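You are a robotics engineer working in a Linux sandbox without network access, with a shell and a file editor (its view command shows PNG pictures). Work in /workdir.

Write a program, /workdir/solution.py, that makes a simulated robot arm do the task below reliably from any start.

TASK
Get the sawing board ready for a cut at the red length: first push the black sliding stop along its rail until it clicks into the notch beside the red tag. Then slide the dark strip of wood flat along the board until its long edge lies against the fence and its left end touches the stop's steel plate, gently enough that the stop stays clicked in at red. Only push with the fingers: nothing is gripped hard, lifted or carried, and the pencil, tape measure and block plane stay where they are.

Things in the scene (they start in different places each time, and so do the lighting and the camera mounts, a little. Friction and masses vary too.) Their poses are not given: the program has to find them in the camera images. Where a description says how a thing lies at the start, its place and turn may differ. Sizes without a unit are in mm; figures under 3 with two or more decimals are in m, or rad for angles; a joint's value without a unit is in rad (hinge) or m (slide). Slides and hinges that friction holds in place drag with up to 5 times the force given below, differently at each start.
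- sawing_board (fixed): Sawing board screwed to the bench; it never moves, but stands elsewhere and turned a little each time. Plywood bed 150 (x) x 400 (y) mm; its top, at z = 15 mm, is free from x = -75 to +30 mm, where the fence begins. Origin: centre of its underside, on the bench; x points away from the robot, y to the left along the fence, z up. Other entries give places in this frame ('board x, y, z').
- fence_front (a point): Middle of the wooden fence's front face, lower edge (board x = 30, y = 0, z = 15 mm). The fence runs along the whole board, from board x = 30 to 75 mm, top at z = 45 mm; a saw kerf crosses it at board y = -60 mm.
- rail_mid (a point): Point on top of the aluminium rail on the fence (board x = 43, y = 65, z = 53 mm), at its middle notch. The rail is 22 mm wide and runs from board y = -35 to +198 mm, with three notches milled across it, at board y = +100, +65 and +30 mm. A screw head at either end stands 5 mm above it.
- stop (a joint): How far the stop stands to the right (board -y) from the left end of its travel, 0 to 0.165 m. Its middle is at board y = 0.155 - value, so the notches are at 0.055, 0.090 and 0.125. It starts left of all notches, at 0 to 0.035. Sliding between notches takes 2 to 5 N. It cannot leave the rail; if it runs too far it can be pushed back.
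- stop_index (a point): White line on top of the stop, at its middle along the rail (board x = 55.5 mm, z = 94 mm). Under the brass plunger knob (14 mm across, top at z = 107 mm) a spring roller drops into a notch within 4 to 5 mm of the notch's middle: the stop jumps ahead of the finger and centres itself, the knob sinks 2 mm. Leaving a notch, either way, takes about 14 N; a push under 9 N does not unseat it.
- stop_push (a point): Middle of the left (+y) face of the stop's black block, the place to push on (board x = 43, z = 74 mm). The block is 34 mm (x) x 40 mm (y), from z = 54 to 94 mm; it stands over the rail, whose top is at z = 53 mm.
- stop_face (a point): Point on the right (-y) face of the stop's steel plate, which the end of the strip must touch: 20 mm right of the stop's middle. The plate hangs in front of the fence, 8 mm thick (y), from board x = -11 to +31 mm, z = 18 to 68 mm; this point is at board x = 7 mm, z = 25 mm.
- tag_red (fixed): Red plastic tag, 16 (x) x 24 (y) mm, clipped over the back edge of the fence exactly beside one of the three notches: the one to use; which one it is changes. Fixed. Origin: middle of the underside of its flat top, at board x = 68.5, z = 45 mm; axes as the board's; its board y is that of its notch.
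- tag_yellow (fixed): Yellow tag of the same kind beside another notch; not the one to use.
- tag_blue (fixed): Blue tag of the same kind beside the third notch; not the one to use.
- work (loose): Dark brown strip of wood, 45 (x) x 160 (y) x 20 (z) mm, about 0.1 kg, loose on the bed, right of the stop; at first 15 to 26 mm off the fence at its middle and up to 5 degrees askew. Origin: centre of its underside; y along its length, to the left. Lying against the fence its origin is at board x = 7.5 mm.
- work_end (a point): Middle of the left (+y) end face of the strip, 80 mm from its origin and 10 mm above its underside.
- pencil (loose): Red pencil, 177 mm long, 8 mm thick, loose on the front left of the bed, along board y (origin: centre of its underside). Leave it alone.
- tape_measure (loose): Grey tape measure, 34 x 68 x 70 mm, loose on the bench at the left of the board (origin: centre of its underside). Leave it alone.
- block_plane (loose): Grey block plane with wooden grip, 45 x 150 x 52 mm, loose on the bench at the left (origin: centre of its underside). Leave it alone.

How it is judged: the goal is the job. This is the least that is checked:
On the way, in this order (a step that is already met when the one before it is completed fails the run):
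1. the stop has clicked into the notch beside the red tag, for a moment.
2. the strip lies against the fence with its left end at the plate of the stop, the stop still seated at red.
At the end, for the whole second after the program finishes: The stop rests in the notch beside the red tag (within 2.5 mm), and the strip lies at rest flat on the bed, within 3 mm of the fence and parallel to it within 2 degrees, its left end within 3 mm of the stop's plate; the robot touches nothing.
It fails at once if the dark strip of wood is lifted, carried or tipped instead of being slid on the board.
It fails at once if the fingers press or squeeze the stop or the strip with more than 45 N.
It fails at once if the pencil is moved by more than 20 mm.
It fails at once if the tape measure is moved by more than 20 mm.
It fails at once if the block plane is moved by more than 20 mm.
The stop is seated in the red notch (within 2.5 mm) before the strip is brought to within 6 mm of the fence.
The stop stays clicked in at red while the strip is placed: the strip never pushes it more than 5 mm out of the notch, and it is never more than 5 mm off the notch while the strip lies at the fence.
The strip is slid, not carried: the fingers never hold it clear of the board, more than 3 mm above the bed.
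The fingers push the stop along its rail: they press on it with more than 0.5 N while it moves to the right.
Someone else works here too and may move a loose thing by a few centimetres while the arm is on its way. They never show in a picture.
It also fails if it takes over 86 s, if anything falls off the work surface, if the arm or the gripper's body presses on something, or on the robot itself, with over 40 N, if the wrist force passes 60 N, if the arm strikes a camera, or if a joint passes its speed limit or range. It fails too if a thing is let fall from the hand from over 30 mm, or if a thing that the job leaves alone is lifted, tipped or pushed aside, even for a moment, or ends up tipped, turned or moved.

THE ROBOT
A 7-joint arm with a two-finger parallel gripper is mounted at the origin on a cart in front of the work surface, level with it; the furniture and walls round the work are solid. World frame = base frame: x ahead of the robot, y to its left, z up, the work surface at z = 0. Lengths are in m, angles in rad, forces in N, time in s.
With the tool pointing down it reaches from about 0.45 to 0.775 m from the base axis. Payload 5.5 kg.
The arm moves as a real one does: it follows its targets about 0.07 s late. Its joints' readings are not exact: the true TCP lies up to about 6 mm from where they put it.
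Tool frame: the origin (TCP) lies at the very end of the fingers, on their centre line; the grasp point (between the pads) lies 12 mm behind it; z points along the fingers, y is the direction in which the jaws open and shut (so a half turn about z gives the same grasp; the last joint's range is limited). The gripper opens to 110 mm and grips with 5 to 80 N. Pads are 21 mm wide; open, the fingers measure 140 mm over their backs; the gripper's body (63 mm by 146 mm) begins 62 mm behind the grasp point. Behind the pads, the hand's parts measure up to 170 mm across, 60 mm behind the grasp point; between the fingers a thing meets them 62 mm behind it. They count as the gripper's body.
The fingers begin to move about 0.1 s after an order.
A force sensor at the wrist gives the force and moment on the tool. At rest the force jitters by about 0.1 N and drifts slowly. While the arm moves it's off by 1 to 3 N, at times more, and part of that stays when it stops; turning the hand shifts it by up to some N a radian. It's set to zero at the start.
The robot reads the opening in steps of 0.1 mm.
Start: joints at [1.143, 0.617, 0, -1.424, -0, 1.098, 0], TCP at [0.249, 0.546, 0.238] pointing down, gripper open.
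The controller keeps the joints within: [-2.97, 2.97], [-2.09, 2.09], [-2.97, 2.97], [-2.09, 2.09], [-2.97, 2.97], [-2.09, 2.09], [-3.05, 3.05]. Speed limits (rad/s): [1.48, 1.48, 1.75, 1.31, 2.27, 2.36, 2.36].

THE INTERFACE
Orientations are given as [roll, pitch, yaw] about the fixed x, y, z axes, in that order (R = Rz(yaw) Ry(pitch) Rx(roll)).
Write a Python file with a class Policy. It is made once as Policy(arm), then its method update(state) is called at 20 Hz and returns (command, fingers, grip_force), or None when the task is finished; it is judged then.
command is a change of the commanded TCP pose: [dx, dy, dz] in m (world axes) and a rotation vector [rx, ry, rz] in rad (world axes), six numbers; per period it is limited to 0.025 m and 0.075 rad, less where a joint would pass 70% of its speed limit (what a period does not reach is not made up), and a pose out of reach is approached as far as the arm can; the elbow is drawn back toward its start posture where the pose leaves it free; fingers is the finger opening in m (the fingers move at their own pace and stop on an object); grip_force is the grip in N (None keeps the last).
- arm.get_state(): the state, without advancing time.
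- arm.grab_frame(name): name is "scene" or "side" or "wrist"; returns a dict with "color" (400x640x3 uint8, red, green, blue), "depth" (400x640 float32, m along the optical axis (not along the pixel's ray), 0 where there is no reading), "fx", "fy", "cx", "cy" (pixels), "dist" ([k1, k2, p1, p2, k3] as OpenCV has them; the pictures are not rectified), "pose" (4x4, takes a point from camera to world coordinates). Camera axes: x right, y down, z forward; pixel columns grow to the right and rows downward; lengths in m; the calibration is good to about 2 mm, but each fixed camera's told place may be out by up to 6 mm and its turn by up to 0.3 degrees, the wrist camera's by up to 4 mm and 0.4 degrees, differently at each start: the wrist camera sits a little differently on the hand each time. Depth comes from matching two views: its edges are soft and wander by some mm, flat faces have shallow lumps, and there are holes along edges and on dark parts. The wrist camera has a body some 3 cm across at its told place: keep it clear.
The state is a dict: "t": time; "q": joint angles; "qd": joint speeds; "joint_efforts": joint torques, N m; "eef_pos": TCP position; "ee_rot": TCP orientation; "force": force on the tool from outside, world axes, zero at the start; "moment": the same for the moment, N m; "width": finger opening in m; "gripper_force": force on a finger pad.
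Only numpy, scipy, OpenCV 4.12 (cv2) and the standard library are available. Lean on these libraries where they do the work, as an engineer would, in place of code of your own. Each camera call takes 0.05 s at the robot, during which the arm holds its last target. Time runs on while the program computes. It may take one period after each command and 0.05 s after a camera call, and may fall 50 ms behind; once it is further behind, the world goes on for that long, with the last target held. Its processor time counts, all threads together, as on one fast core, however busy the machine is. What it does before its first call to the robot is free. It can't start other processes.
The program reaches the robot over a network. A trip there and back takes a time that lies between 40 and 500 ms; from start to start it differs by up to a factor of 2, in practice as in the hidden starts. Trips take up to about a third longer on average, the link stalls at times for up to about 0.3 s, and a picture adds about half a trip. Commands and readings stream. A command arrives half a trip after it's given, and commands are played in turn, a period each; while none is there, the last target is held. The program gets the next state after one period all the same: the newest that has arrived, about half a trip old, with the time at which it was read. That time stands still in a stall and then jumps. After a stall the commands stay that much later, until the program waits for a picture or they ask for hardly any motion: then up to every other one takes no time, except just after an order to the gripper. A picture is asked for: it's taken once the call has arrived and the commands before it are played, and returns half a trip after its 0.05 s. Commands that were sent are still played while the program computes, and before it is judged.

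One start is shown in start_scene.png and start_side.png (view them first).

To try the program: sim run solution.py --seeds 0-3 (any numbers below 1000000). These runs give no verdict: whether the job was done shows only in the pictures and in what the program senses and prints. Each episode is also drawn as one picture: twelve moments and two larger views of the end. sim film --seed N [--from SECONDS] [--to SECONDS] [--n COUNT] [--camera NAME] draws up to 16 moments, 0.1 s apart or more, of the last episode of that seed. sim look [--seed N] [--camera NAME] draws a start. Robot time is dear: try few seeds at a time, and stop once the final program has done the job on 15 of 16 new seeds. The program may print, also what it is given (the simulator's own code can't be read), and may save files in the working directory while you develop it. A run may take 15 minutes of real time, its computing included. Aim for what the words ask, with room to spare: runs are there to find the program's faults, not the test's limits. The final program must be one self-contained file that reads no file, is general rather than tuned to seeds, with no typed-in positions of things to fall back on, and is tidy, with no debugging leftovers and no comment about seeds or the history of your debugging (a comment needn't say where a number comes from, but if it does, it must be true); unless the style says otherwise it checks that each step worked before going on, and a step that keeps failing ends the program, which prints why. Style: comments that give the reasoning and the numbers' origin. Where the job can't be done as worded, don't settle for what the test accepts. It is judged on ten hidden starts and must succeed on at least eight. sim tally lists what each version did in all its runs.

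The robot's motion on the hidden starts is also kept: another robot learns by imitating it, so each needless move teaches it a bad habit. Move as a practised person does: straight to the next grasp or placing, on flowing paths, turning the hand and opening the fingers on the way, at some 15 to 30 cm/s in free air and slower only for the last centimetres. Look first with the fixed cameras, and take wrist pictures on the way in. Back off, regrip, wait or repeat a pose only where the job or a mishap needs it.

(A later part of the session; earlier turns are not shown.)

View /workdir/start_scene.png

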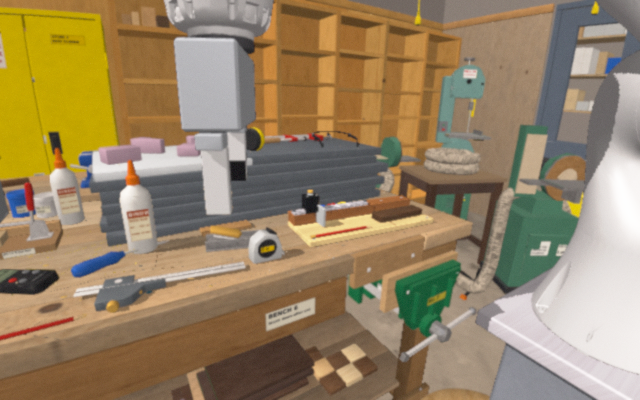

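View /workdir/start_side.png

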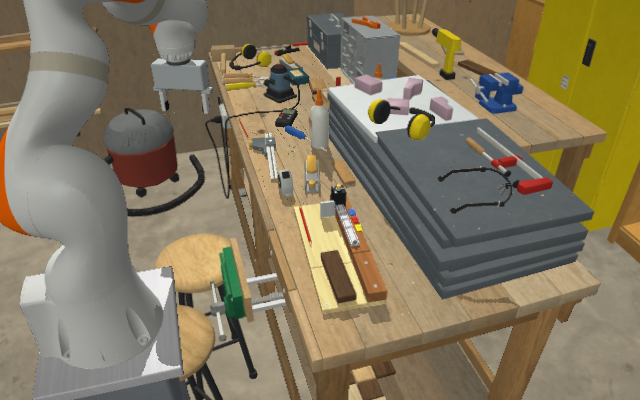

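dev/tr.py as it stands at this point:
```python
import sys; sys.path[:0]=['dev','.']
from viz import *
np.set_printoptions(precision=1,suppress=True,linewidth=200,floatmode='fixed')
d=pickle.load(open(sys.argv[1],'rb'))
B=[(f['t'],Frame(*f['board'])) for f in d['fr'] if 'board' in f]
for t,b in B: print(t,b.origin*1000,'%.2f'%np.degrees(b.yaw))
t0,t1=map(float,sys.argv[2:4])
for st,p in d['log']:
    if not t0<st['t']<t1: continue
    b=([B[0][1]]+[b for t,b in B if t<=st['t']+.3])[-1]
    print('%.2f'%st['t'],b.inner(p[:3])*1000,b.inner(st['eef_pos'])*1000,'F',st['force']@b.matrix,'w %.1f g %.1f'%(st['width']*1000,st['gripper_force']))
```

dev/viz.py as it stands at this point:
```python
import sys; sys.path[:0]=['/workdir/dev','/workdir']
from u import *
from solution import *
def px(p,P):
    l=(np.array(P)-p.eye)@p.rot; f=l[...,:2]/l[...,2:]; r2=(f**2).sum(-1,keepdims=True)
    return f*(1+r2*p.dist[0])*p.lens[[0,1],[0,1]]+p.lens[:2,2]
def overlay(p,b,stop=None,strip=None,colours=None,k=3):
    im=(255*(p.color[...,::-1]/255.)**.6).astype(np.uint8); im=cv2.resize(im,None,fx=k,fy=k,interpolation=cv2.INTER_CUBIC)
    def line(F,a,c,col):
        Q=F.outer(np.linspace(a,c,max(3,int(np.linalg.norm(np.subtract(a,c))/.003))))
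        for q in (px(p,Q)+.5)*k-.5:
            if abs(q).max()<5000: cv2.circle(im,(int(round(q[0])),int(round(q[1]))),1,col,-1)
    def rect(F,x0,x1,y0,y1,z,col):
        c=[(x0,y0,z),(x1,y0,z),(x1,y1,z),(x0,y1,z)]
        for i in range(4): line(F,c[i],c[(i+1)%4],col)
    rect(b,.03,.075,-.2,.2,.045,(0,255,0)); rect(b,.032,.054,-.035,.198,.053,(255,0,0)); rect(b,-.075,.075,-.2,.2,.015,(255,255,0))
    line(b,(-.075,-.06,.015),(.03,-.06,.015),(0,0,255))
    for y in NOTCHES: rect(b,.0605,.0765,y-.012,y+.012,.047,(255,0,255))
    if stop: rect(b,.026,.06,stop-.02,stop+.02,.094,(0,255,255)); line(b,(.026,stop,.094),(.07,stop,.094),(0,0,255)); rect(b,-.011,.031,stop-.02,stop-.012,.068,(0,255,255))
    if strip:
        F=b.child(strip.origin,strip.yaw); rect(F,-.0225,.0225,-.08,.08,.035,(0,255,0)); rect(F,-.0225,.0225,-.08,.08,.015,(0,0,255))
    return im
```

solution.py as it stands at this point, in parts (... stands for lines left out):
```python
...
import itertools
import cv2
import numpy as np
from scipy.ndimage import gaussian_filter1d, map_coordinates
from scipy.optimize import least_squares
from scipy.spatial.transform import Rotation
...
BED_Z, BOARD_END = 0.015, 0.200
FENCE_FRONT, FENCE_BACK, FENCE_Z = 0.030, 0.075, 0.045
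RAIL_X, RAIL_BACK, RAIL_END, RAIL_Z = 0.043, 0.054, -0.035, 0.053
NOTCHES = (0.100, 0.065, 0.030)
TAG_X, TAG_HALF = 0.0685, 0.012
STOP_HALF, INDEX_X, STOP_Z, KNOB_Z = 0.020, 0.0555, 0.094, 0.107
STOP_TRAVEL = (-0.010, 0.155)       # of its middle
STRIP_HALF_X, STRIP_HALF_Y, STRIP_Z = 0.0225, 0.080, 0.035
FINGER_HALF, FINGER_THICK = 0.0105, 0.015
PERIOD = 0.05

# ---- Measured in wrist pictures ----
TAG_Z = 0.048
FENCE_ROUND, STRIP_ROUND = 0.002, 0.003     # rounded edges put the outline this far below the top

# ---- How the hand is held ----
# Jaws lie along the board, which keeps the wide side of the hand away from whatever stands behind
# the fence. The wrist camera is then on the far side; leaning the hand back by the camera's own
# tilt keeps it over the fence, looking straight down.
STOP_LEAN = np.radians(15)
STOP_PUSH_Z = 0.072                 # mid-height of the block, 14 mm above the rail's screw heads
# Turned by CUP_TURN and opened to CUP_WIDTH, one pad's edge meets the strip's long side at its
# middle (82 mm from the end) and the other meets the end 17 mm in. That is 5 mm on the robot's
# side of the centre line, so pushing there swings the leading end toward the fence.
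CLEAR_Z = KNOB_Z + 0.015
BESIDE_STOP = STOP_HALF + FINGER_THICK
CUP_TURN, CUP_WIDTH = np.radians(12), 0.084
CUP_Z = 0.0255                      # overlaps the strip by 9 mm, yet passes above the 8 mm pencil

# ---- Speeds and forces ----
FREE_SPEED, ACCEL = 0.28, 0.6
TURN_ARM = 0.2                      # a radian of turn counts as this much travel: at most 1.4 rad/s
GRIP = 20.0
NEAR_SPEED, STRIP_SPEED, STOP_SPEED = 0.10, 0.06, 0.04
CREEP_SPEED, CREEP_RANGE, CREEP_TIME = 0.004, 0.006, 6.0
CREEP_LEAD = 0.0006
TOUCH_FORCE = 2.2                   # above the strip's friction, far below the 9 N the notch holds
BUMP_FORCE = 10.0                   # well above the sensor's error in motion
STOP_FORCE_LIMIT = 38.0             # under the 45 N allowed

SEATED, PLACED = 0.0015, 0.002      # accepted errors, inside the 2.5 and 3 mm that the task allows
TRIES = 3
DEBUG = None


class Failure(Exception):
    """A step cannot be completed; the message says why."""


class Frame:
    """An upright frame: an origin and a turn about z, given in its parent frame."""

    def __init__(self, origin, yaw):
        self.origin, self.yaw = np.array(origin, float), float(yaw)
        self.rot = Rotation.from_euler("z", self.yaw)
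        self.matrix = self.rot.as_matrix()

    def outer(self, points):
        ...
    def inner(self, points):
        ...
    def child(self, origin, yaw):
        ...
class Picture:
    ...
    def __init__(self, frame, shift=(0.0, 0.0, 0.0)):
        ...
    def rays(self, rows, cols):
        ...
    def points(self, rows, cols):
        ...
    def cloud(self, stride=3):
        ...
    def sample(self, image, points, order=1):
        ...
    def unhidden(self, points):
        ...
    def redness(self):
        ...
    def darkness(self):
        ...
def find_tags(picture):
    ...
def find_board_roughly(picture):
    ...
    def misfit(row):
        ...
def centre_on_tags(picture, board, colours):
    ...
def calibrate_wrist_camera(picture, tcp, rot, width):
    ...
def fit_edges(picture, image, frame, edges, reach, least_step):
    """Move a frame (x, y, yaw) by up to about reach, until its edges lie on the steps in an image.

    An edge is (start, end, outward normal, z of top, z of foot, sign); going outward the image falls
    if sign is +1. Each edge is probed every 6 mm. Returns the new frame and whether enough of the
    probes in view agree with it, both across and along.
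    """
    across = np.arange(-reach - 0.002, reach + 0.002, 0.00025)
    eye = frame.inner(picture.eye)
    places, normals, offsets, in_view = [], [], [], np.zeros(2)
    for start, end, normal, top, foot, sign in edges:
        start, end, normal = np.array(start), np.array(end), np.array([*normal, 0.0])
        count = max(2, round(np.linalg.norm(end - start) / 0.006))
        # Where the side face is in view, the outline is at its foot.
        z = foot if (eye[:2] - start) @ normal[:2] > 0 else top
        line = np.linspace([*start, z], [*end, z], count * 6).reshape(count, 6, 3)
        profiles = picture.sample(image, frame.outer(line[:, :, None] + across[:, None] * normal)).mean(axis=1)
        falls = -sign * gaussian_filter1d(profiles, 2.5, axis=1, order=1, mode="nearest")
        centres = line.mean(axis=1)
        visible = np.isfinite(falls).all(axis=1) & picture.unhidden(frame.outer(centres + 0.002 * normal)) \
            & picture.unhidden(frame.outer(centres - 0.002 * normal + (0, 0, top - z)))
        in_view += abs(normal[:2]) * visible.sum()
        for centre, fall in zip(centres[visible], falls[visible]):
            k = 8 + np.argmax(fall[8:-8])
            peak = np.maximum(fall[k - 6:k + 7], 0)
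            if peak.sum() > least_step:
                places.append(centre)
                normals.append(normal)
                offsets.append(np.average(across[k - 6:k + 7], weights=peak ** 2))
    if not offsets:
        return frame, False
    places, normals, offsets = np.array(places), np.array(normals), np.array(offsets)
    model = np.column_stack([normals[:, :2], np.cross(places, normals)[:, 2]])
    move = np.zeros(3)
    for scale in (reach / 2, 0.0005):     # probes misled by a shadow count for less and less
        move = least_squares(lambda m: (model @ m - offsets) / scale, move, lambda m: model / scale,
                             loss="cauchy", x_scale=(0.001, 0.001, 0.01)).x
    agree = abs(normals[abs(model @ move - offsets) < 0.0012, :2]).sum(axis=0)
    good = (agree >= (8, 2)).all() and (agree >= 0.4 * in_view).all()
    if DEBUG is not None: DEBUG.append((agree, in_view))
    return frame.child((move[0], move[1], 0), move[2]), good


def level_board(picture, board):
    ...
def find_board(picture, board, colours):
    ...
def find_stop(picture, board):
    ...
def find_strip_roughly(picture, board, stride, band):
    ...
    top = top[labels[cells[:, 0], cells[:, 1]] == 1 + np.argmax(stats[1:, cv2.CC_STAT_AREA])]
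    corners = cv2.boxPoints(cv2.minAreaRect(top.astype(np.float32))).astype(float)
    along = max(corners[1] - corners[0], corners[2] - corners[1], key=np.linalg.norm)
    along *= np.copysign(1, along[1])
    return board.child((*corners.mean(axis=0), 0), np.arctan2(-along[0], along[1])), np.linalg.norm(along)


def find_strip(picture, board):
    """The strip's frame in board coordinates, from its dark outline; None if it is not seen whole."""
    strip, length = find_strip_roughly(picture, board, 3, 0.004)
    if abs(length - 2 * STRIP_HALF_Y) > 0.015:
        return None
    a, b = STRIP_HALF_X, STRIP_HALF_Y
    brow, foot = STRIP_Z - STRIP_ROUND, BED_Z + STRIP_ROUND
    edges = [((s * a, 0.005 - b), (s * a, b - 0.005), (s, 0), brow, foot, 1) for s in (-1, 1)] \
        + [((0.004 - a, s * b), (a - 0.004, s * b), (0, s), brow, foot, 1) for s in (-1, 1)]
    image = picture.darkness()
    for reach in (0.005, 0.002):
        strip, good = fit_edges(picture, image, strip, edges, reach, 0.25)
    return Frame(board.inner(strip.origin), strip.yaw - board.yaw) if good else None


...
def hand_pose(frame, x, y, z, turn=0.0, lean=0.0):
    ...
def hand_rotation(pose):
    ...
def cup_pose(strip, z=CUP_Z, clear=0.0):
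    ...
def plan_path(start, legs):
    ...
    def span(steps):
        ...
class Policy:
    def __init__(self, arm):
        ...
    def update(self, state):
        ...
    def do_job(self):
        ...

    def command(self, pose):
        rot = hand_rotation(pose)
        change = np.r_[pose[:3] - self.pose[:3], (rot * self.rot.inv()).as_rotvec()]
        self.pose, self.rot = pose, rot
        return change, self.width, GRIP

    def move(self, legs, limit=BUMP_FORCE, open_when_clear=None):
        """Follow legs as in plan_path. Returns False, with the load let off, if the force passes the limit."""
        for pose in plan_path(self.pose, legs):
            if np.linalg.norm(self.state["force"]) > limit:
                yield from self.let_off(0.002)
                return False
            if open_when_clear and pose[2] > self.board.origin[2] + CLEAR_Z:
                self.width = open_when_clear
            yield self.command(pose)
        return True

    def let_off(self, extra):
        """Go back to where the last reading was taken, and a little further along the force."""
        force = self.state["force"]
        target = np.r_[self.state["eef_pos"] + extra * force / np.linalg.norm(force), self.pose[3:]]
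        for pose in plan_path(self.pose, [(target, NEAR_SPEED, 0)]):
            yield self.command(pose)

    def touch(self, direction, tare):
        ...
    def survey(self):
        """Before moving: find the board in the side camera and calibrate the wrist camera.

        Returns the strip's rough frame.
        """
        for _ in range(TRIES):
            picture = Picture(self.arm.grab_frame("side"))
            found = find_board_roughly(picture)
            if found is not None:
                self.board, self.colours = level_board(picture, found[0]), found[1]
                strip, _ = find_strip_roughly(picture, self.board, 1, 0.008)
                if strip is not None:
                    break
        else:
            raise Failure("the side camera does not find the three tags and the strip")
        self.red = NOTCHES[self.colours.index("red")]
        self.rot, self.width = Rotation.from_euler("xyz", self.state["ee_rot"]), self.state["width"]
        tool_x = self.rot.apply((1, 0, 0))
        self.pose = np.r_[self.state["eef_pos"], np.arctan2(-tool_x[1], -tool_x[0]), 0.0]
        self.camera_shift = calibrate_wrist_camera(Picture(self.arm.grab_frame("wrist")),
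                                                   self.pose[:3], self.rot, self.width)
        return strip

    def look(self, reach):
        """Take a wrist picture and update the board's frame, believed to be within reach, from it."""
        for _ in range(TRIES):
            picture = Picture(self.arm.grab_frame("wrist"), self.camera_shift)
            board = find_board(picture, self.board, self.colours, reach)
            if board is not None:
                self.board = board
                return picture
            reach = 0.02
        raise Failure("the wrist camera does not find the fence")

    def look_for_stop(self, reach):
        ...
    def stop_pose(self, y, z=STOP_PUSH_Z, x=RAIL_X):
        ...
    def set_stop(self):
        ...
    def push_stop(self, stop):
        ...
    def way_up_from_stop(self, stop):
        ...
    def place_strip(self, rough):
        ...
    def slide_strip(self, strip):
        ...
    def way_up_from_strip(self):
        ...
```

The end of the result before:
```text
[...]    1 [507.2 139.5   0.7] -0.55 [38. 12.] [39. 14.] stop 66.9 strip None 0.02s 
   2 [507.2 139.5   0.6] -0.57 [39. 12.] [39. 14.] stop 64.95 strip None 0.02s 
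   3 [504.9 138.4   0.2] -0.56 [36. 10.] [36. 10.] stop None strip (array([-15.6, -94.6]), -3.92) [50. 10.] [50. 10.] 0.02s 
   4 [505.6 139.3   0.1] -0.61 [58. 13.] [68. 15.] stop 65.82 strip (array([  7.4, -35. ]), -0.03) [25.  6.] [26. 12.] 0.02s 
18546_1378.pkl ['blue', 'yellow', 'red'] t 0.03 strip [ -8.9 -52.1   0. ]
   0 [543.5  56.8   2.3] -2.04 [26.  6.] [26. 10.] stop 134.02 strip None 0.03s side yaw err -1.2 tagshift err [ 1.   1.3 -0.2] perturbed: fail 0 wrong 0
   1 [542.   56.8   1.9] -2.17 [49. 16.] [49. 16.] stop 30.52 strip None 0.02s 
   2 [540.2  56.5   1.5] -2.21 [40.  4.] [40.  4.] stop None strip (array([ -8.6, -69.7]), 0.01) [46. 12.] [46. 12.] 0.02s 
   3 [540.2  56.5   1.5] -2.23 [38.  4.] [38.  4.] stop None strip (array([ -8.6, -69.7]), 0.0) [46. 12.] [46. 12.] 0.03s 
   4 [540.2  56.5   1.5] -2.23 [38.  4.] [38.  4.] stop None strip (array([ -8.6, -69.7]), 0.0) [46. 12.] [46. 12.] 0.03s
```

```bash
cd /workdir; python3 dev/tr.py dev/run_1799218535_1338.pkl 6.3 7.8; python3 dev/tr.py dev/run_1799218545_1370.pkl 5.5 7; cat > dev/v12.py <<'E'
import sys,time; sys.path[:0]=['dev','.']
from viz import *
np.set_printoptions(precision=2,suppress=True,linewidth=250)
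ims=[]
for fn in sorted(glob.glob('dev/run_*.pkl')):
    d=pickle.load(open(fn,'rb')); st=d['log'][0][0]; p=Picture(d['fr'][1],d['shift']); R=Rotation.from_euler('xyz',st['ee_rot']).as_matrix()
    w=st['width']/2; row=[]
    for sd in (1,-1):
        ys=sd*(w+np.arange(-.006,.021,.0001)); zs=np.arange(.008,-.035,-.0001)
        Y,Z=np.meshgrid(ys,zs); P=np.stack([np.full_like(Y,-.0105),Y,Z],-1)@R.T+st['eef_pos']
        im=np.dstack([p.sample(p.color[...,k].astype(np.float32),P) for k in (2,1,0)]); im=(255*(np.nan_to_num(im)/255)**.6).astype(np.uint8)
        near=p.sample(((p.depth>0)&(p.depth<.17)).astype(np.float32),P,0)>0
        e=cv2.morphologyEx(near.astype(np.uint8),cv2.MORPH_GRADIENT,np.ones((2,2)))>0; im[e]=(0,255,0)
        im[80,::4]=(0,0,255); im[::4,60]=(0,0,255); im[::4,210]=(0,0,255); row.append(im)
    ims.append(np.hstack(row)); print(R.T@p.rot@d['shift']*1000)
cv2.imwrite('dev/a.png',np.vstack([np.hstack(ims[:3]),np.hstack(ims[3:6]),np.hstack(ims[5:8])]))
E
python3 dev/v12.py
```

View /workdir/dev/a.png

```text
3.0333 [591.1  88.0   1.2] 1.79
6.825 [590.0  87.1   1.7] 1.79
7.2917 [590.0  87.1   1.6] 1.79
9.3833 [588.4  86.5   1.4] 1.66
15.3917 [588.2  86.7   1.5] 1.69
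6.33 [43.0 68.8 72.0] [42.7 78.4 71.9] F [-4.6 12.5 -0.1] w 0.4 g 6.2
6.38 [43.0 67.8 72.0] [42.7 76.0 71.9] F [-4.4 12.6 -0.1] w 0.4 g 6.2
6.44 [43.0 66.8 72.0] [42.7 73.8 71.9] F [-4.9 11.6  0.3] w 0.4 g 5.9
6.49 [43.0 66.2 72.0] [42.6 72.1 71.9] F [-5.3 10.7  0.9] w 0.4 g 5.5
6.52 [43.0 66.0 72.0] [42.6 71.3 71.9] F [-5.8 10.1  1.0] w 0.4 g 5.3
6.59 [43.8 66.9 71.7] [43.7 70.3 71.5] F [-5.5  7.7  2.3] w 0.4 g 3.7
6.88 [43.2 67.0 71.9] [44.1 66.8 71.6] F [-0.2  0.0 -0.2] w 0.4 g 0.0
6.92 [43.0 66.5 72.0] [44.1 66.9 71.6] F [-0.1 -0.0 -0.2] w 0.4 g 0.0
6.97 [43.0 66.0 72.0] [44.1 66.9 71.6] F [ 0.1  0.0 -0.2] w 0.4 g 0.0
7.03 [43.0 66.0 72.1] [43.8 67.0 71.8] F [ 0.2 -0.3 -0.4] w 0.4 g 0.0
7.08 [43.0 66.3 72.3] [43.4 67.0 71.9] F [-0.2 -0.0 -0.0] w 0.4 g 0.0
7.32 [43.0 67.3 73.4] [43.0 66.0 72.1] F [-0.1 -0.1 -0.3] w 0.4 g 0.0
7.32 [43.0 69.1 75.8] [43.0 66.0 72.1] F [-0.1 -0.1 -0.3] w 0.4 g 0.0
7.43 [43.0 70.6 79.3] [43.0 66.0 72.1] F [ 0.0 -0.1 -0.3] w 0.4 g 0.0
7.49 [43.0 71.0 84.0] [43.0 66.0 72.1] F [ 0.0 -0.3 -0.3] w 0.4 g 0.0
7.54 [43.0 71.0 89.9] [42.9 66.2 72.2] F [ 0.2 -0.6 -0.7] w 0.4 g 0.0
7.59 [43.0 71.0 97.3] [42.9 66.7 72.8] F [ 0.1 -1.0 -1.2] w 0.4 g 0.0
7.65 [ 43.0  71.0 105.8] [42.9 68.2 74.7] F [-0.4 -0.7 -1.6] w 0.4 g 0.0
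7.70 [ 42.7  70.5 113.9] [42.9 69.7 77.6] F [-0.1 -0.0 -1.9] w 0.4 g 0.0
7.74 [ 42.1  69.1 120.4] [42.9 70.6 80.9] F [-0.2  0.0 -1.4] w 0.4 g 0.0
7.79 [ 41.0  66.8 125.3] [42.9 71.0 86.0] F [-0.7 -0.9 -1.4] w 0.4 g 0.0
2.9167 [508.1 139.8   0.0] -0.58
6.2167 [507.2 139.6   0.7] -0.56
6.6833 [507.2 139.5   0.6] -0.56
8.675 [504.9 138.2   0.2] -0.55
15.3833 [505.6 139.4   0.1] -0.61
5.54 [ 43.0 110.2  72.0] [ 42.6 120.4  71.9] F [-3.2 14.2 -4.9] w 0.4 g 7.3
5.58 [ 43.0 108.2  72.0] [ 42.6 118.7  71.9] F [-3.2 13.9 -5.4] w 0.4 g 7.3
5.63 [ 43.0 106.4  72.0] [ 42.6 116.7  71.9] F [-3.3 14.9 -5.4] w 0.4 g 7.3
5.67 [ 43.0 105.0  72.0] [ 42.6 115.0  71.9] F [-3.6 14.8 -4.9] w 0.4 g 7.3
5.72 [ 43.0 103.9  72.0] [ 42.6 113.4  71.9] F [-4.1 14.8 -5.1] w 0.4 g 7.3
5.78 [ 43.0 102.9  72.0] [ 42.5 110.7  71.9] F [-5.4 14.4 -5.0] w 0.4 g 7.3
5.83 [ 43.0 101.9  72.0] [ 42.5 108.8  71.9] F [-5.1 13.8 -5.2] w 0.4 g 7.1
5.88 [ 43.0 101.2  72.0] [ 42.6 107.4  71.9] F [-4.4 13.3 -4.6] w 0.4 g 6.7
5.92 [ 43.0 101.0  72.0] [ 42.6 106.1  71.9] F [-4.6 12.3 -3.6] w 0.4 g 6.3
5.97 [ 43.6 101.4  71.5] [ 43.4 105.1  71.2] F [-4.6 10.1 -2.8] w 0.4 g 5.0
6.26 [ 43.2 101.7  71.9] [ 43.9 101.2  71.3] F [0.2 0.0 0.2] w 0.4 g 0.0
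6.31 [ 43.0 101.5  72.0] [ 43.9 101.2  71.3] F [ 0.2 -0.1  0.1] w 0.4 g 0.0
6.36 [ 43.0 101.0  72.0] [ 43.8 101.3  71.3] F [0.4 0.0 0.1] w 0.4 g 0.0
6.41 [ 43.0 101.1  72.1] [ 43.6 101.5  71.5] F [0.3 0.2 0.1] w 0.4 g 0.0
6.45 [ 43.0 101.3  72.3] [ 43.5 101.6  71.7] F [ 0.1 -0.3  0.0] w 0.4 g 0.0
6.73 [ 43.0 102.4  73.4] [ 43.0 101.1  72.1] F [ 0.1 -0.2 -0.0] w 0.4 g 0.0
6.79 [ 43.0 104.2  75.7] [ 43.0 101.1  72.1] F [ 0.2 -0.2  0.1] w 0.4 g 0.0
6.83 [ 43.0 105.6  79.3] [ 43.0 101.1  72.1] F [ 0.2 -0.3 -0.2] w 0.4 g 0.0
6.88 [ 43.0 106.1  84.0] [ 42.9 101.3  72.3] F [ 0.2 -1.0 -0.6] w 0.4 g 0.0
6.92 [ 43.0 106.1  89.9] [ 42.9 101.9  73.0] F [ 0.3 -1.3 -0.7] w 0.4 g 0.0
6.98 [ 43.0 106.1  97.3] [ 42.9 103.5  75.1] F [ 0.4 -0.4 -1.0] w 0.4 g 0.0
[-0.05  0.69  3.32]
[ 0.38 -3.34  1.9 ]
[ 2.57 -0.48 -0.91]
[-0.92 -0.52  2.14]
[ 2.06 -0.43  3.16]
[4.5  0.15 0.02]
[1.61 0.76 4.74]
[ 1.96 -1.67  2.74]
```

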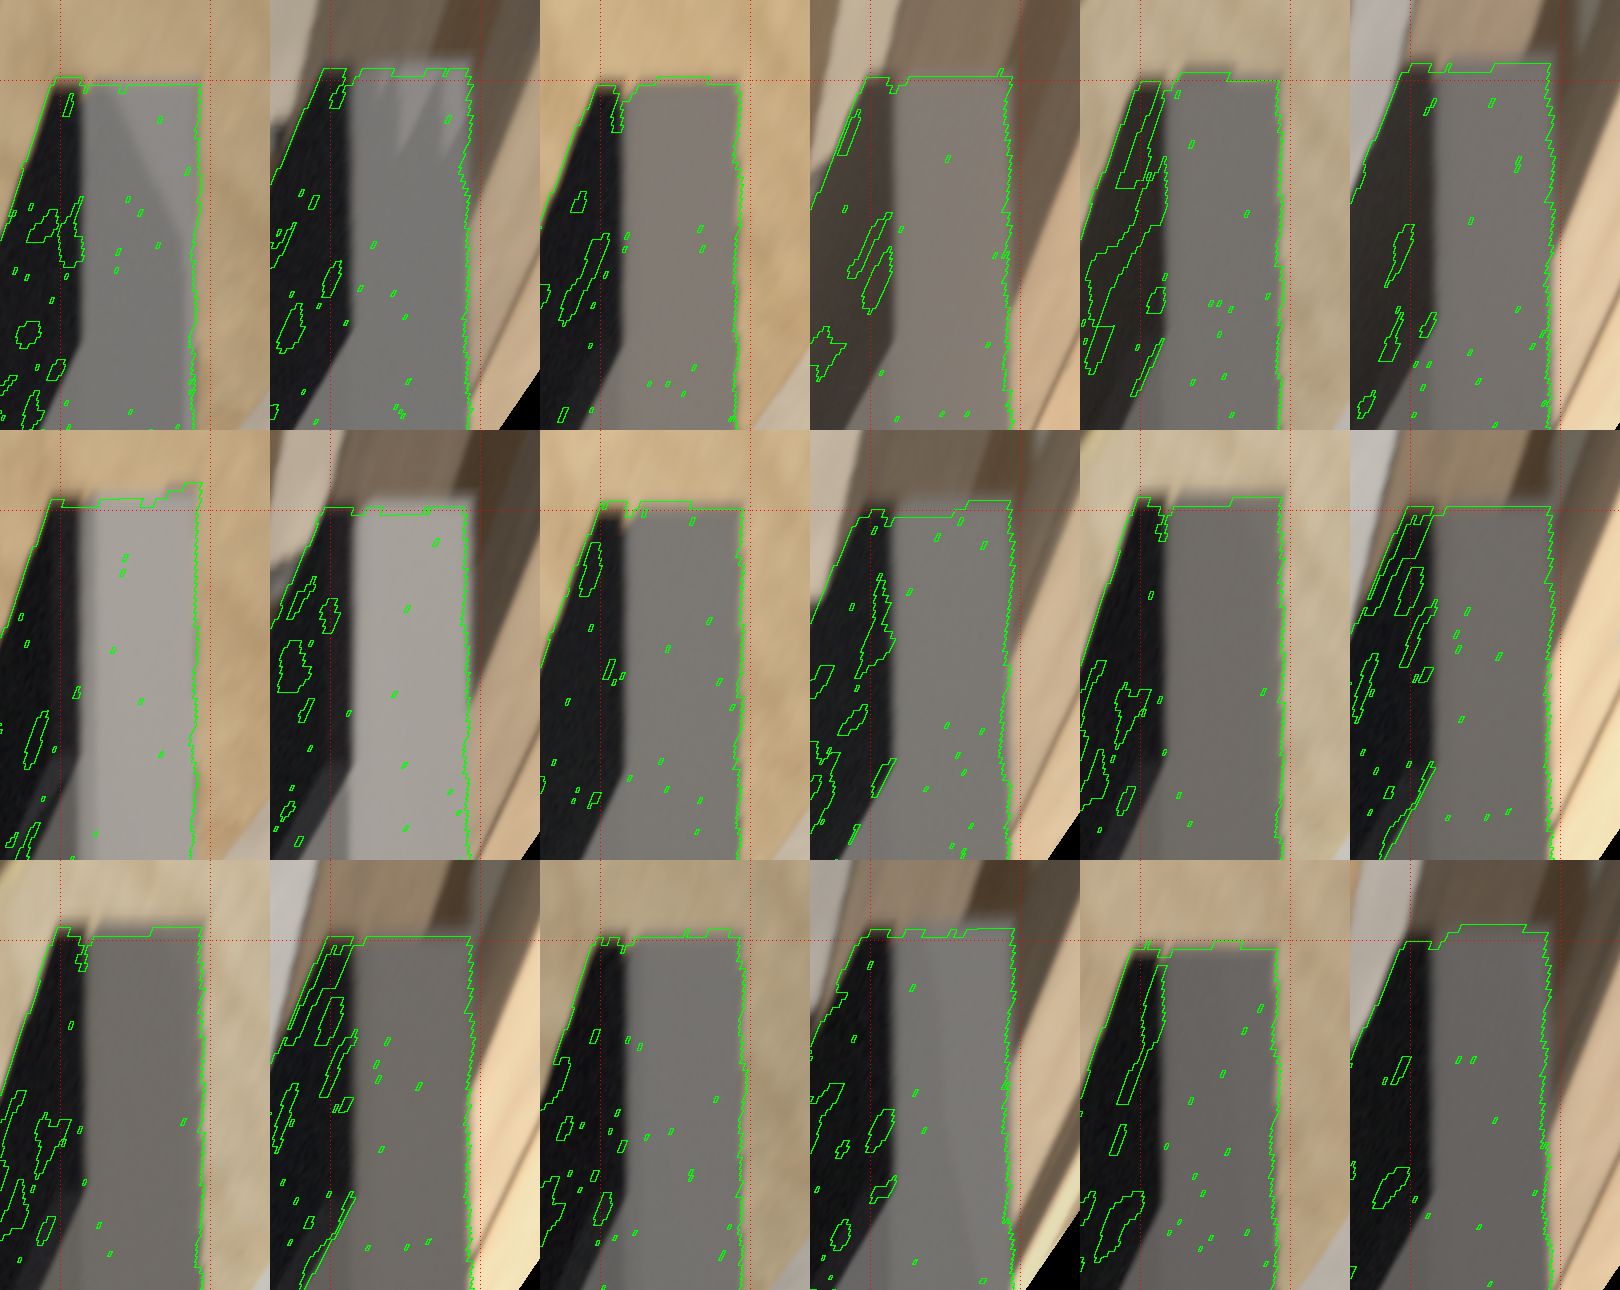

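```bash
cd /workdir; python3 - <<'E'
s=open('solution.py').read()
s=s.replace("    if DEBUG is not None: DEBUG.append((agree, in_view))\n","").replace("\nDEBUG = None","")
s=s.replace('''def find_strip(picture, board):
    """The strip's frame in board coordinates, from its dark outline; None if it is not seen whole."""''','''def find_strip(picture, board, plate_y):
    """The strip's frame in board coordinates, from its dark outline; None if it is not seen whole."""''')
s=s.replace("""    edges = [((s * a, 0.005 - b)""","""    # Against the dark steel plate the left end has no clear outline.
    ends = (-1, 1) if board.inner(strip.origin)[1] + b < plate_y - 0.012 else (-1,)
    edges = [((s * a, 0.005 - b)""").replace("(0, s), brow, foot, 1) for s in (-1, 1)]","(0, s), brow, foot, 1) for s in ends]")
a=s.index("    def look(self")
s=s[:a]+'''    def look(self, first=False):
        """Take a wrist picture and update the board's frame from it."""
        for attempt in range(TRIES):
            picture = Picture(self.arm.grab_frame("wrist"), self.camera_shift)
            # The side camera's estimate may be 2 cm out, too far for the search for edges.
            guess = centre_on_tags(picture, self.board, self.colours) if first or attempt else self.board
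            board = find_board(picture, guess, self.colours)
            if board is not None:
                self.board = board
                return picture
        raise Failure("the wrist camera does not find the fence")

    def look_at_stop(self, first=False):
        """Returns the stop's board y and the picture that shows it."""
        for _ in range(TRIES):
            picture = self.look(first)
            stop = find_stop(picture, self.board)
            if stop is not None:
                return stop, picture
        raise Failure("the wrist camera does not find the stop")

    # ---- the stop ----

    def stop_pose(self, y, z=STOP_PUSH_Z, x=RAIL_X):
        return hand_pose(self.board, x, y, z, lean=STOP_LEAN)

    def set_stop(self):
        self.width = 0.0
        # From here the camera sees the tags and the stop wherever it starts, and the way down is short.
        view = self.stop_pose(STOP_TRAVEL[1] + BESIDE_STOP + 0.005, 0.140, RAIL_X - 0.02)
        yield from self.travel([(view, FREE_SPEED, 0)])
        stop, _ = self.look_at_stop(first=True)
        for _ in range(TRIES):
            yield from self.push_stop(stop)
            stop, _ = self.look_at_stop()
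            if abs(stop - self.red) < SEATED:
                return
        raise Failure(f"the stop stays {abs(stop - self.red) * 1000:.1f} mm from the red notch")

    def push_stop(self, stop):
        side = np.sign(stop - self.red)
        _, here, height = self.board.inner(self.pose[:3])
        ready = stop + side * (BESIDE_STOP + 0.010)
        legs = []
        if height > KNOB_Z:
            legs += [(self.stop_pose(ready, KNOB_Z - 0.005), FREE_SPEED, 0.02),
                     (self.stop_pose(ready), NEAR_SPEED, 0.008)]
        elif side * (here - stop) < 0:      # it ran too far: step over it to push it back
            legs += self.way_up_from_stop(stop)
            legs += [(self.stop_pose(ready, CLEAR_Z + 0.015), FREE_SPEED, 0.02),
                     (self.stop_pose(ready), NEAR_SPEED, 0.008)]
        # The roller pulls the stop the last 4 mm. The finger slows there to let it jump ahead, and
        # ends just short of the notch so that it does not hold the stop off centre.
        end = self.red + side * (BESIDE_STOP + 0.001)
        legs += [(self.stop_pose(end + side * min(0.003, abs(stop - self.red) / 2)), STOP_SPEED, 0),
                 (self.stop_pose(end), CLICK_SPEED, 0)]
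        yield from self.move(legs, STOP_FORCE_LIMIT)

    def way_up_from_stop(self, stop):
        _, here, _ = self.board.inner(self.pose[:3])
        away = here + np.sign(here - stop) * 0.005
        return [(self.stop_pose(away, STOP_PUSH_Z + 0.005), NEAR_SPEED, 0.005),
                (self.stop_pose(away, CLEAR_Z + 0.015), FREE_SPEED, 0.03)]

    # ---- the strip ----

    def place_strip(self, rough):
        plate_y = self.red - STOP_HALF
        home = np.array([FENCE_FRONT - STRIP_HALF_X, plate_y - STRIP_HALF_Y])
        # The strip is measured as late as possible, from just above it, in case someone has moved it.
        # If it lay in the way of the plate, the plate has taken it along.
        y = min(self.board.inner(rough.origin)[1], home[1])
        view = hand_pose(self.board, -0.030, y - 0.012, 0.100, CUP_TURN)
        yield from self.travel(self.way_up_from_stop(self.red) + [(view, FREE_SPEED, 0)], CUP_WIDTH)
        strip = find_strip(self.look(), self.board, plate_y)
        for _ in range(TRIES):
            if strip is None:
                strip = yield from self.search_for_strip(plate_y)
            yield from self.slide_strip(strip, home)
            # From here the stop and the whole strip are in view, and the hand is clear of both.
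            view = hand_pose(self.board, 0.0, self.red - 0.085, 0.135, CUP_TURN)
            yield from self.travel(self.way_up_from_strip() + [(view, FREE_SPEED, 0)])
            stop, picture = self.look_at_stop()
            if abs(stop - self.red) > STILL_SEATED:
                raise Failure("the stop has left the red notch")
            strip = find_strip(picture, self.board, plate_y)
            if strip is not None:
                gaps = home - strip.origin[:2] + (STRIP_HALF_Y * abs(strip.yaw), 0)
                if abs(gaps).max() < PLACED:
                    print(f"Done: stop {(stop - self.red) * 1000:+.1f} mm from the red notch; strip "
                          f"{gaps[0] * 1000:.1f} mm from the fence and {gaps[1] * 1000:.1f} mm from the plate.")
                    return
        raise Failure("the strip does not come to lie against fence and plate")

    def search_for_strip(self, plate_y):
        """Rise until the whole bed to the right of the stop is in view."""
        view = hand_pose(self.board, -0.020, (plate_y - BOARD_END) / 2, 0.190, CUP_TURN)
        yield from self.travel([(view, FREE_SPEED, 0)])
        for _ in range(TRIES):
            strip = find_strip(self.look(), self.board, plate_y)
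            if strip is not None:
                return strip
        raise Failure("the wrist camera does not find the strip")

    def slide_strip(self, strip, home):
        """One stroke: down beside the strip's corner, slanting to the fence, and along it to the plate."""
        if strip.origin[1] > home[1] + 0.004:
            raise Failure("the strip lies in front of the plate, where it cannot be pushed to the fence")
        board, tare = self.board, self.arm.get_state()["force"]
        x, y = goal = home - SLACK
        start_x, start_y = np.minimum(strip.origin[:2], goal)
        start = board.child((start_x, start_y, 0), strip.yaw)
        legs = [(cup_pose(start, STRIP_Z + 0.015, CUP_CLEAR), FREE_SPEED, 0.015),
                (cup_pose(start, CUP_Z, CUP_CLEAR), NEAR_SPEED, 0.005),
                (cup_pose(start), STRIP_SPEED, 0.003),
                (cup_pose(board.child((x, 0.6 * y + 0.4 * start_y, 0), 0)), STRIP_SPEED, 0.015),
                (cup_pose(board.child((x, y, 0), 0)), STRIP_SPEED, 0)]
        if (yield from self.move(legs, BUMP_FORCE)) and (yield from self.touch(board.matrix[:, 0], tare)):
            yield from self.touch(board.matrix[:, 1], tare)

    def way_up_from_strip(self):
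        """Off the strip sideways first: rising while they touch it, the pads would lift it."""
        x, y, z = self.board.inner(self.pose[:3]) - (CUP_CLEAR, CUP_CLEAR, 0)
        return [(hand_pose(self.board, x, y, z, CUP_TURN), STRIP_SPEED, 0.004),
                (hand_pose(self.board, x, y, z + 0.045, CUP_TURN), FREE_SPEED, 0.025)]
'''
s=s.replace('''    def move(self, legs, limit=BUMP_FORCE, open_when_clear=None):''','''    def travel(self, legs, open_when_clear=None):
        """A move through free air, where any large force is a collision."""
        if not (yield from self.move(legs, COLLISION_FORCE, open_when_clear)):
            raise Failure("the hand ran into something")

    def move(self, legs, limit, open_when_clear=None):''')
s=s.replace("self.let_off(0.002)","self.let_off()").replace("def let_off(self, extra):","def let_off(self):").replace("+ extra * force","+ 0.002 * force")
s=s.replace("find_strip_roughly(picture, self.board, 1, 0.008)","find_strip_roughly(picture, self.board, 2, 0.008)")
a=s.index("# ---- How the hand is held"); b=s.index("class Failure")
s=s[:a]+'''# ---- How the hand is held ----
# The jaws lie along the board, which keeps the wide side of the hand away from whatever stands
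# behind the fence. The wrist camera is then on the far side; leaning the hand back by the camera's
# own tilt keeps it over the fence, looking straight down.
STOP_LEAN = np.radians(15)
STOP_PUSH_Z = 0.072                     # mid-height of the block, 14 mm above the rail's screw heads
BESIDE_STOP = STOP_HALF + FINGER_THICK  # from the stop's middle to the TCP when the shut fingers touch it
CLEAR_Z = KNOB_Z + 0.015                # above this the fingers can open without meeting the stop
# Turned by CUP_TURN and opened to CUP_WIDTH, one pad's edge meets the strip's long side at its
# middle (82 mm from the end) and the other meets the end 17 mm in. That is 5 mm on the robot's
# side of the centre line, so pushing there swings the leading end toward the fence.
CUP_TURN, CUP_WIDTH = np.radians(12), 0.084
CUP_Z = 0.0265                          # 8 mm below the strip's top, yet above the pencil's
CUP_CLEAR = 0.007                       # room between pads and strip on the way down and up
SLACK = 0.0012                          # left to the sense of touch: about the camera's error
GRIP = 20.0                             # only holds the shut fingers together

# ---- Speeds ----
FREE_SPEED, ACCEL = 0.28, 0.6
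TURN_ARM = 0.2                          # a radian of turn counts as this much travel: at most 1.4 rad/s
NEAR_SPEED, STRIP_SPEED = 0.10, 0.06
STOP_SPEED, CLICK_SPEED = 0.035, 0.010  # the stop's drag grows with speed: up to 15 N measured at 40 mm/s
CREEP_SPEED, CREEP_RANGE, CREEP_TIME = 0.004, 0.006, 8.0
CREEP_LEAD = 0.0006                     # the arm gives about 1 mm per 10 N (measured), so this is 6 N at most

# ---- Forces ----
TOUCH_FORCE = 2.2                       # above the strip's friction, far below the 9 N the notch holds
BUMP_FORCE, COLLISION_FORCE = 12.0, 25.0    # well above the sensor's error in slow and in fast motion
STOP_FORCE_LIMIT = 38.0                 # above drag plus the 14 N to leave a notch, under the 45 N allowed

# ---- Accepted errors, inside the 2.5 mm (stop) and 3 mm (strip) that the task allows ----
SEATED, STILL_SEATED, PLACED = 0.0015, 0.002, 0.0015
TRIES = 3


'''+s[b:]
open('solution.py','w').write(s)
E
cat > dev/touchz.py <<'E'
import sys; sys.path[:0]=['/workdir','/workdir/dev']
import numpy as np, solution
from solution import *
class Policy(solution.Policy):
    def do_job(s):
        s.survey(); s.width=0.
        yield from s.travel([(hand_pose(s.board,-.01,.06,.13),FREE_SPEED,0)])
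        s.look(True); tare=s.arm.get_state()['force']
        yield from s.travel([(hand_pose(s.board,-.02,.05,.04),FREE_SPEED,0.01),(hand_pose(s.board,-.02,.05,.02),.05,0)])
        solution.CREEP_RANGE=.01
        ok=yield from s.touch(np.array([0,0,-1.]),tare)
        print(ok,'bed touched at z',s.board.inner(s.state['eef_pos'])[2]*1000,s.camera_shift*1000)
E
sim run dev/touchz.py --seeds 4,6,0 2>&1 | grep -v drawn
```

```text
seed 4: ran (8.77 s)
  peaks (forces smoothed over 0.04 s; joint_speed as a share of its limit): {'wrist_N': 18.9, 'joint_speed': 0.27}
  printed:
    True bed touched at z 16.44061140520002 [ 0.32897896  2.83513102 -0.56981158]
seed 6: ran (7.2 s)
  peaks (forces smoothed over 0.04 s; joint_speed as a share of its limit): {'wrist_N': 25.89, 'joint_speed': 0.28}
  printed:
    True bed touched at z 16.666887292899396 [-0.66196247  0.40021102  4.63230859]
seed 0: ran (7.52 s)
  peaks (forces smoothed over 0.04 s; joint_speed as a share of its limit): {'wrist_N': 27.54, 'joint_speed': 0.36}
  printed:
    True bed touched at z 15.976607453032484 [-0.68893565 -0.9249184   3.1917337 ]
3 run
```

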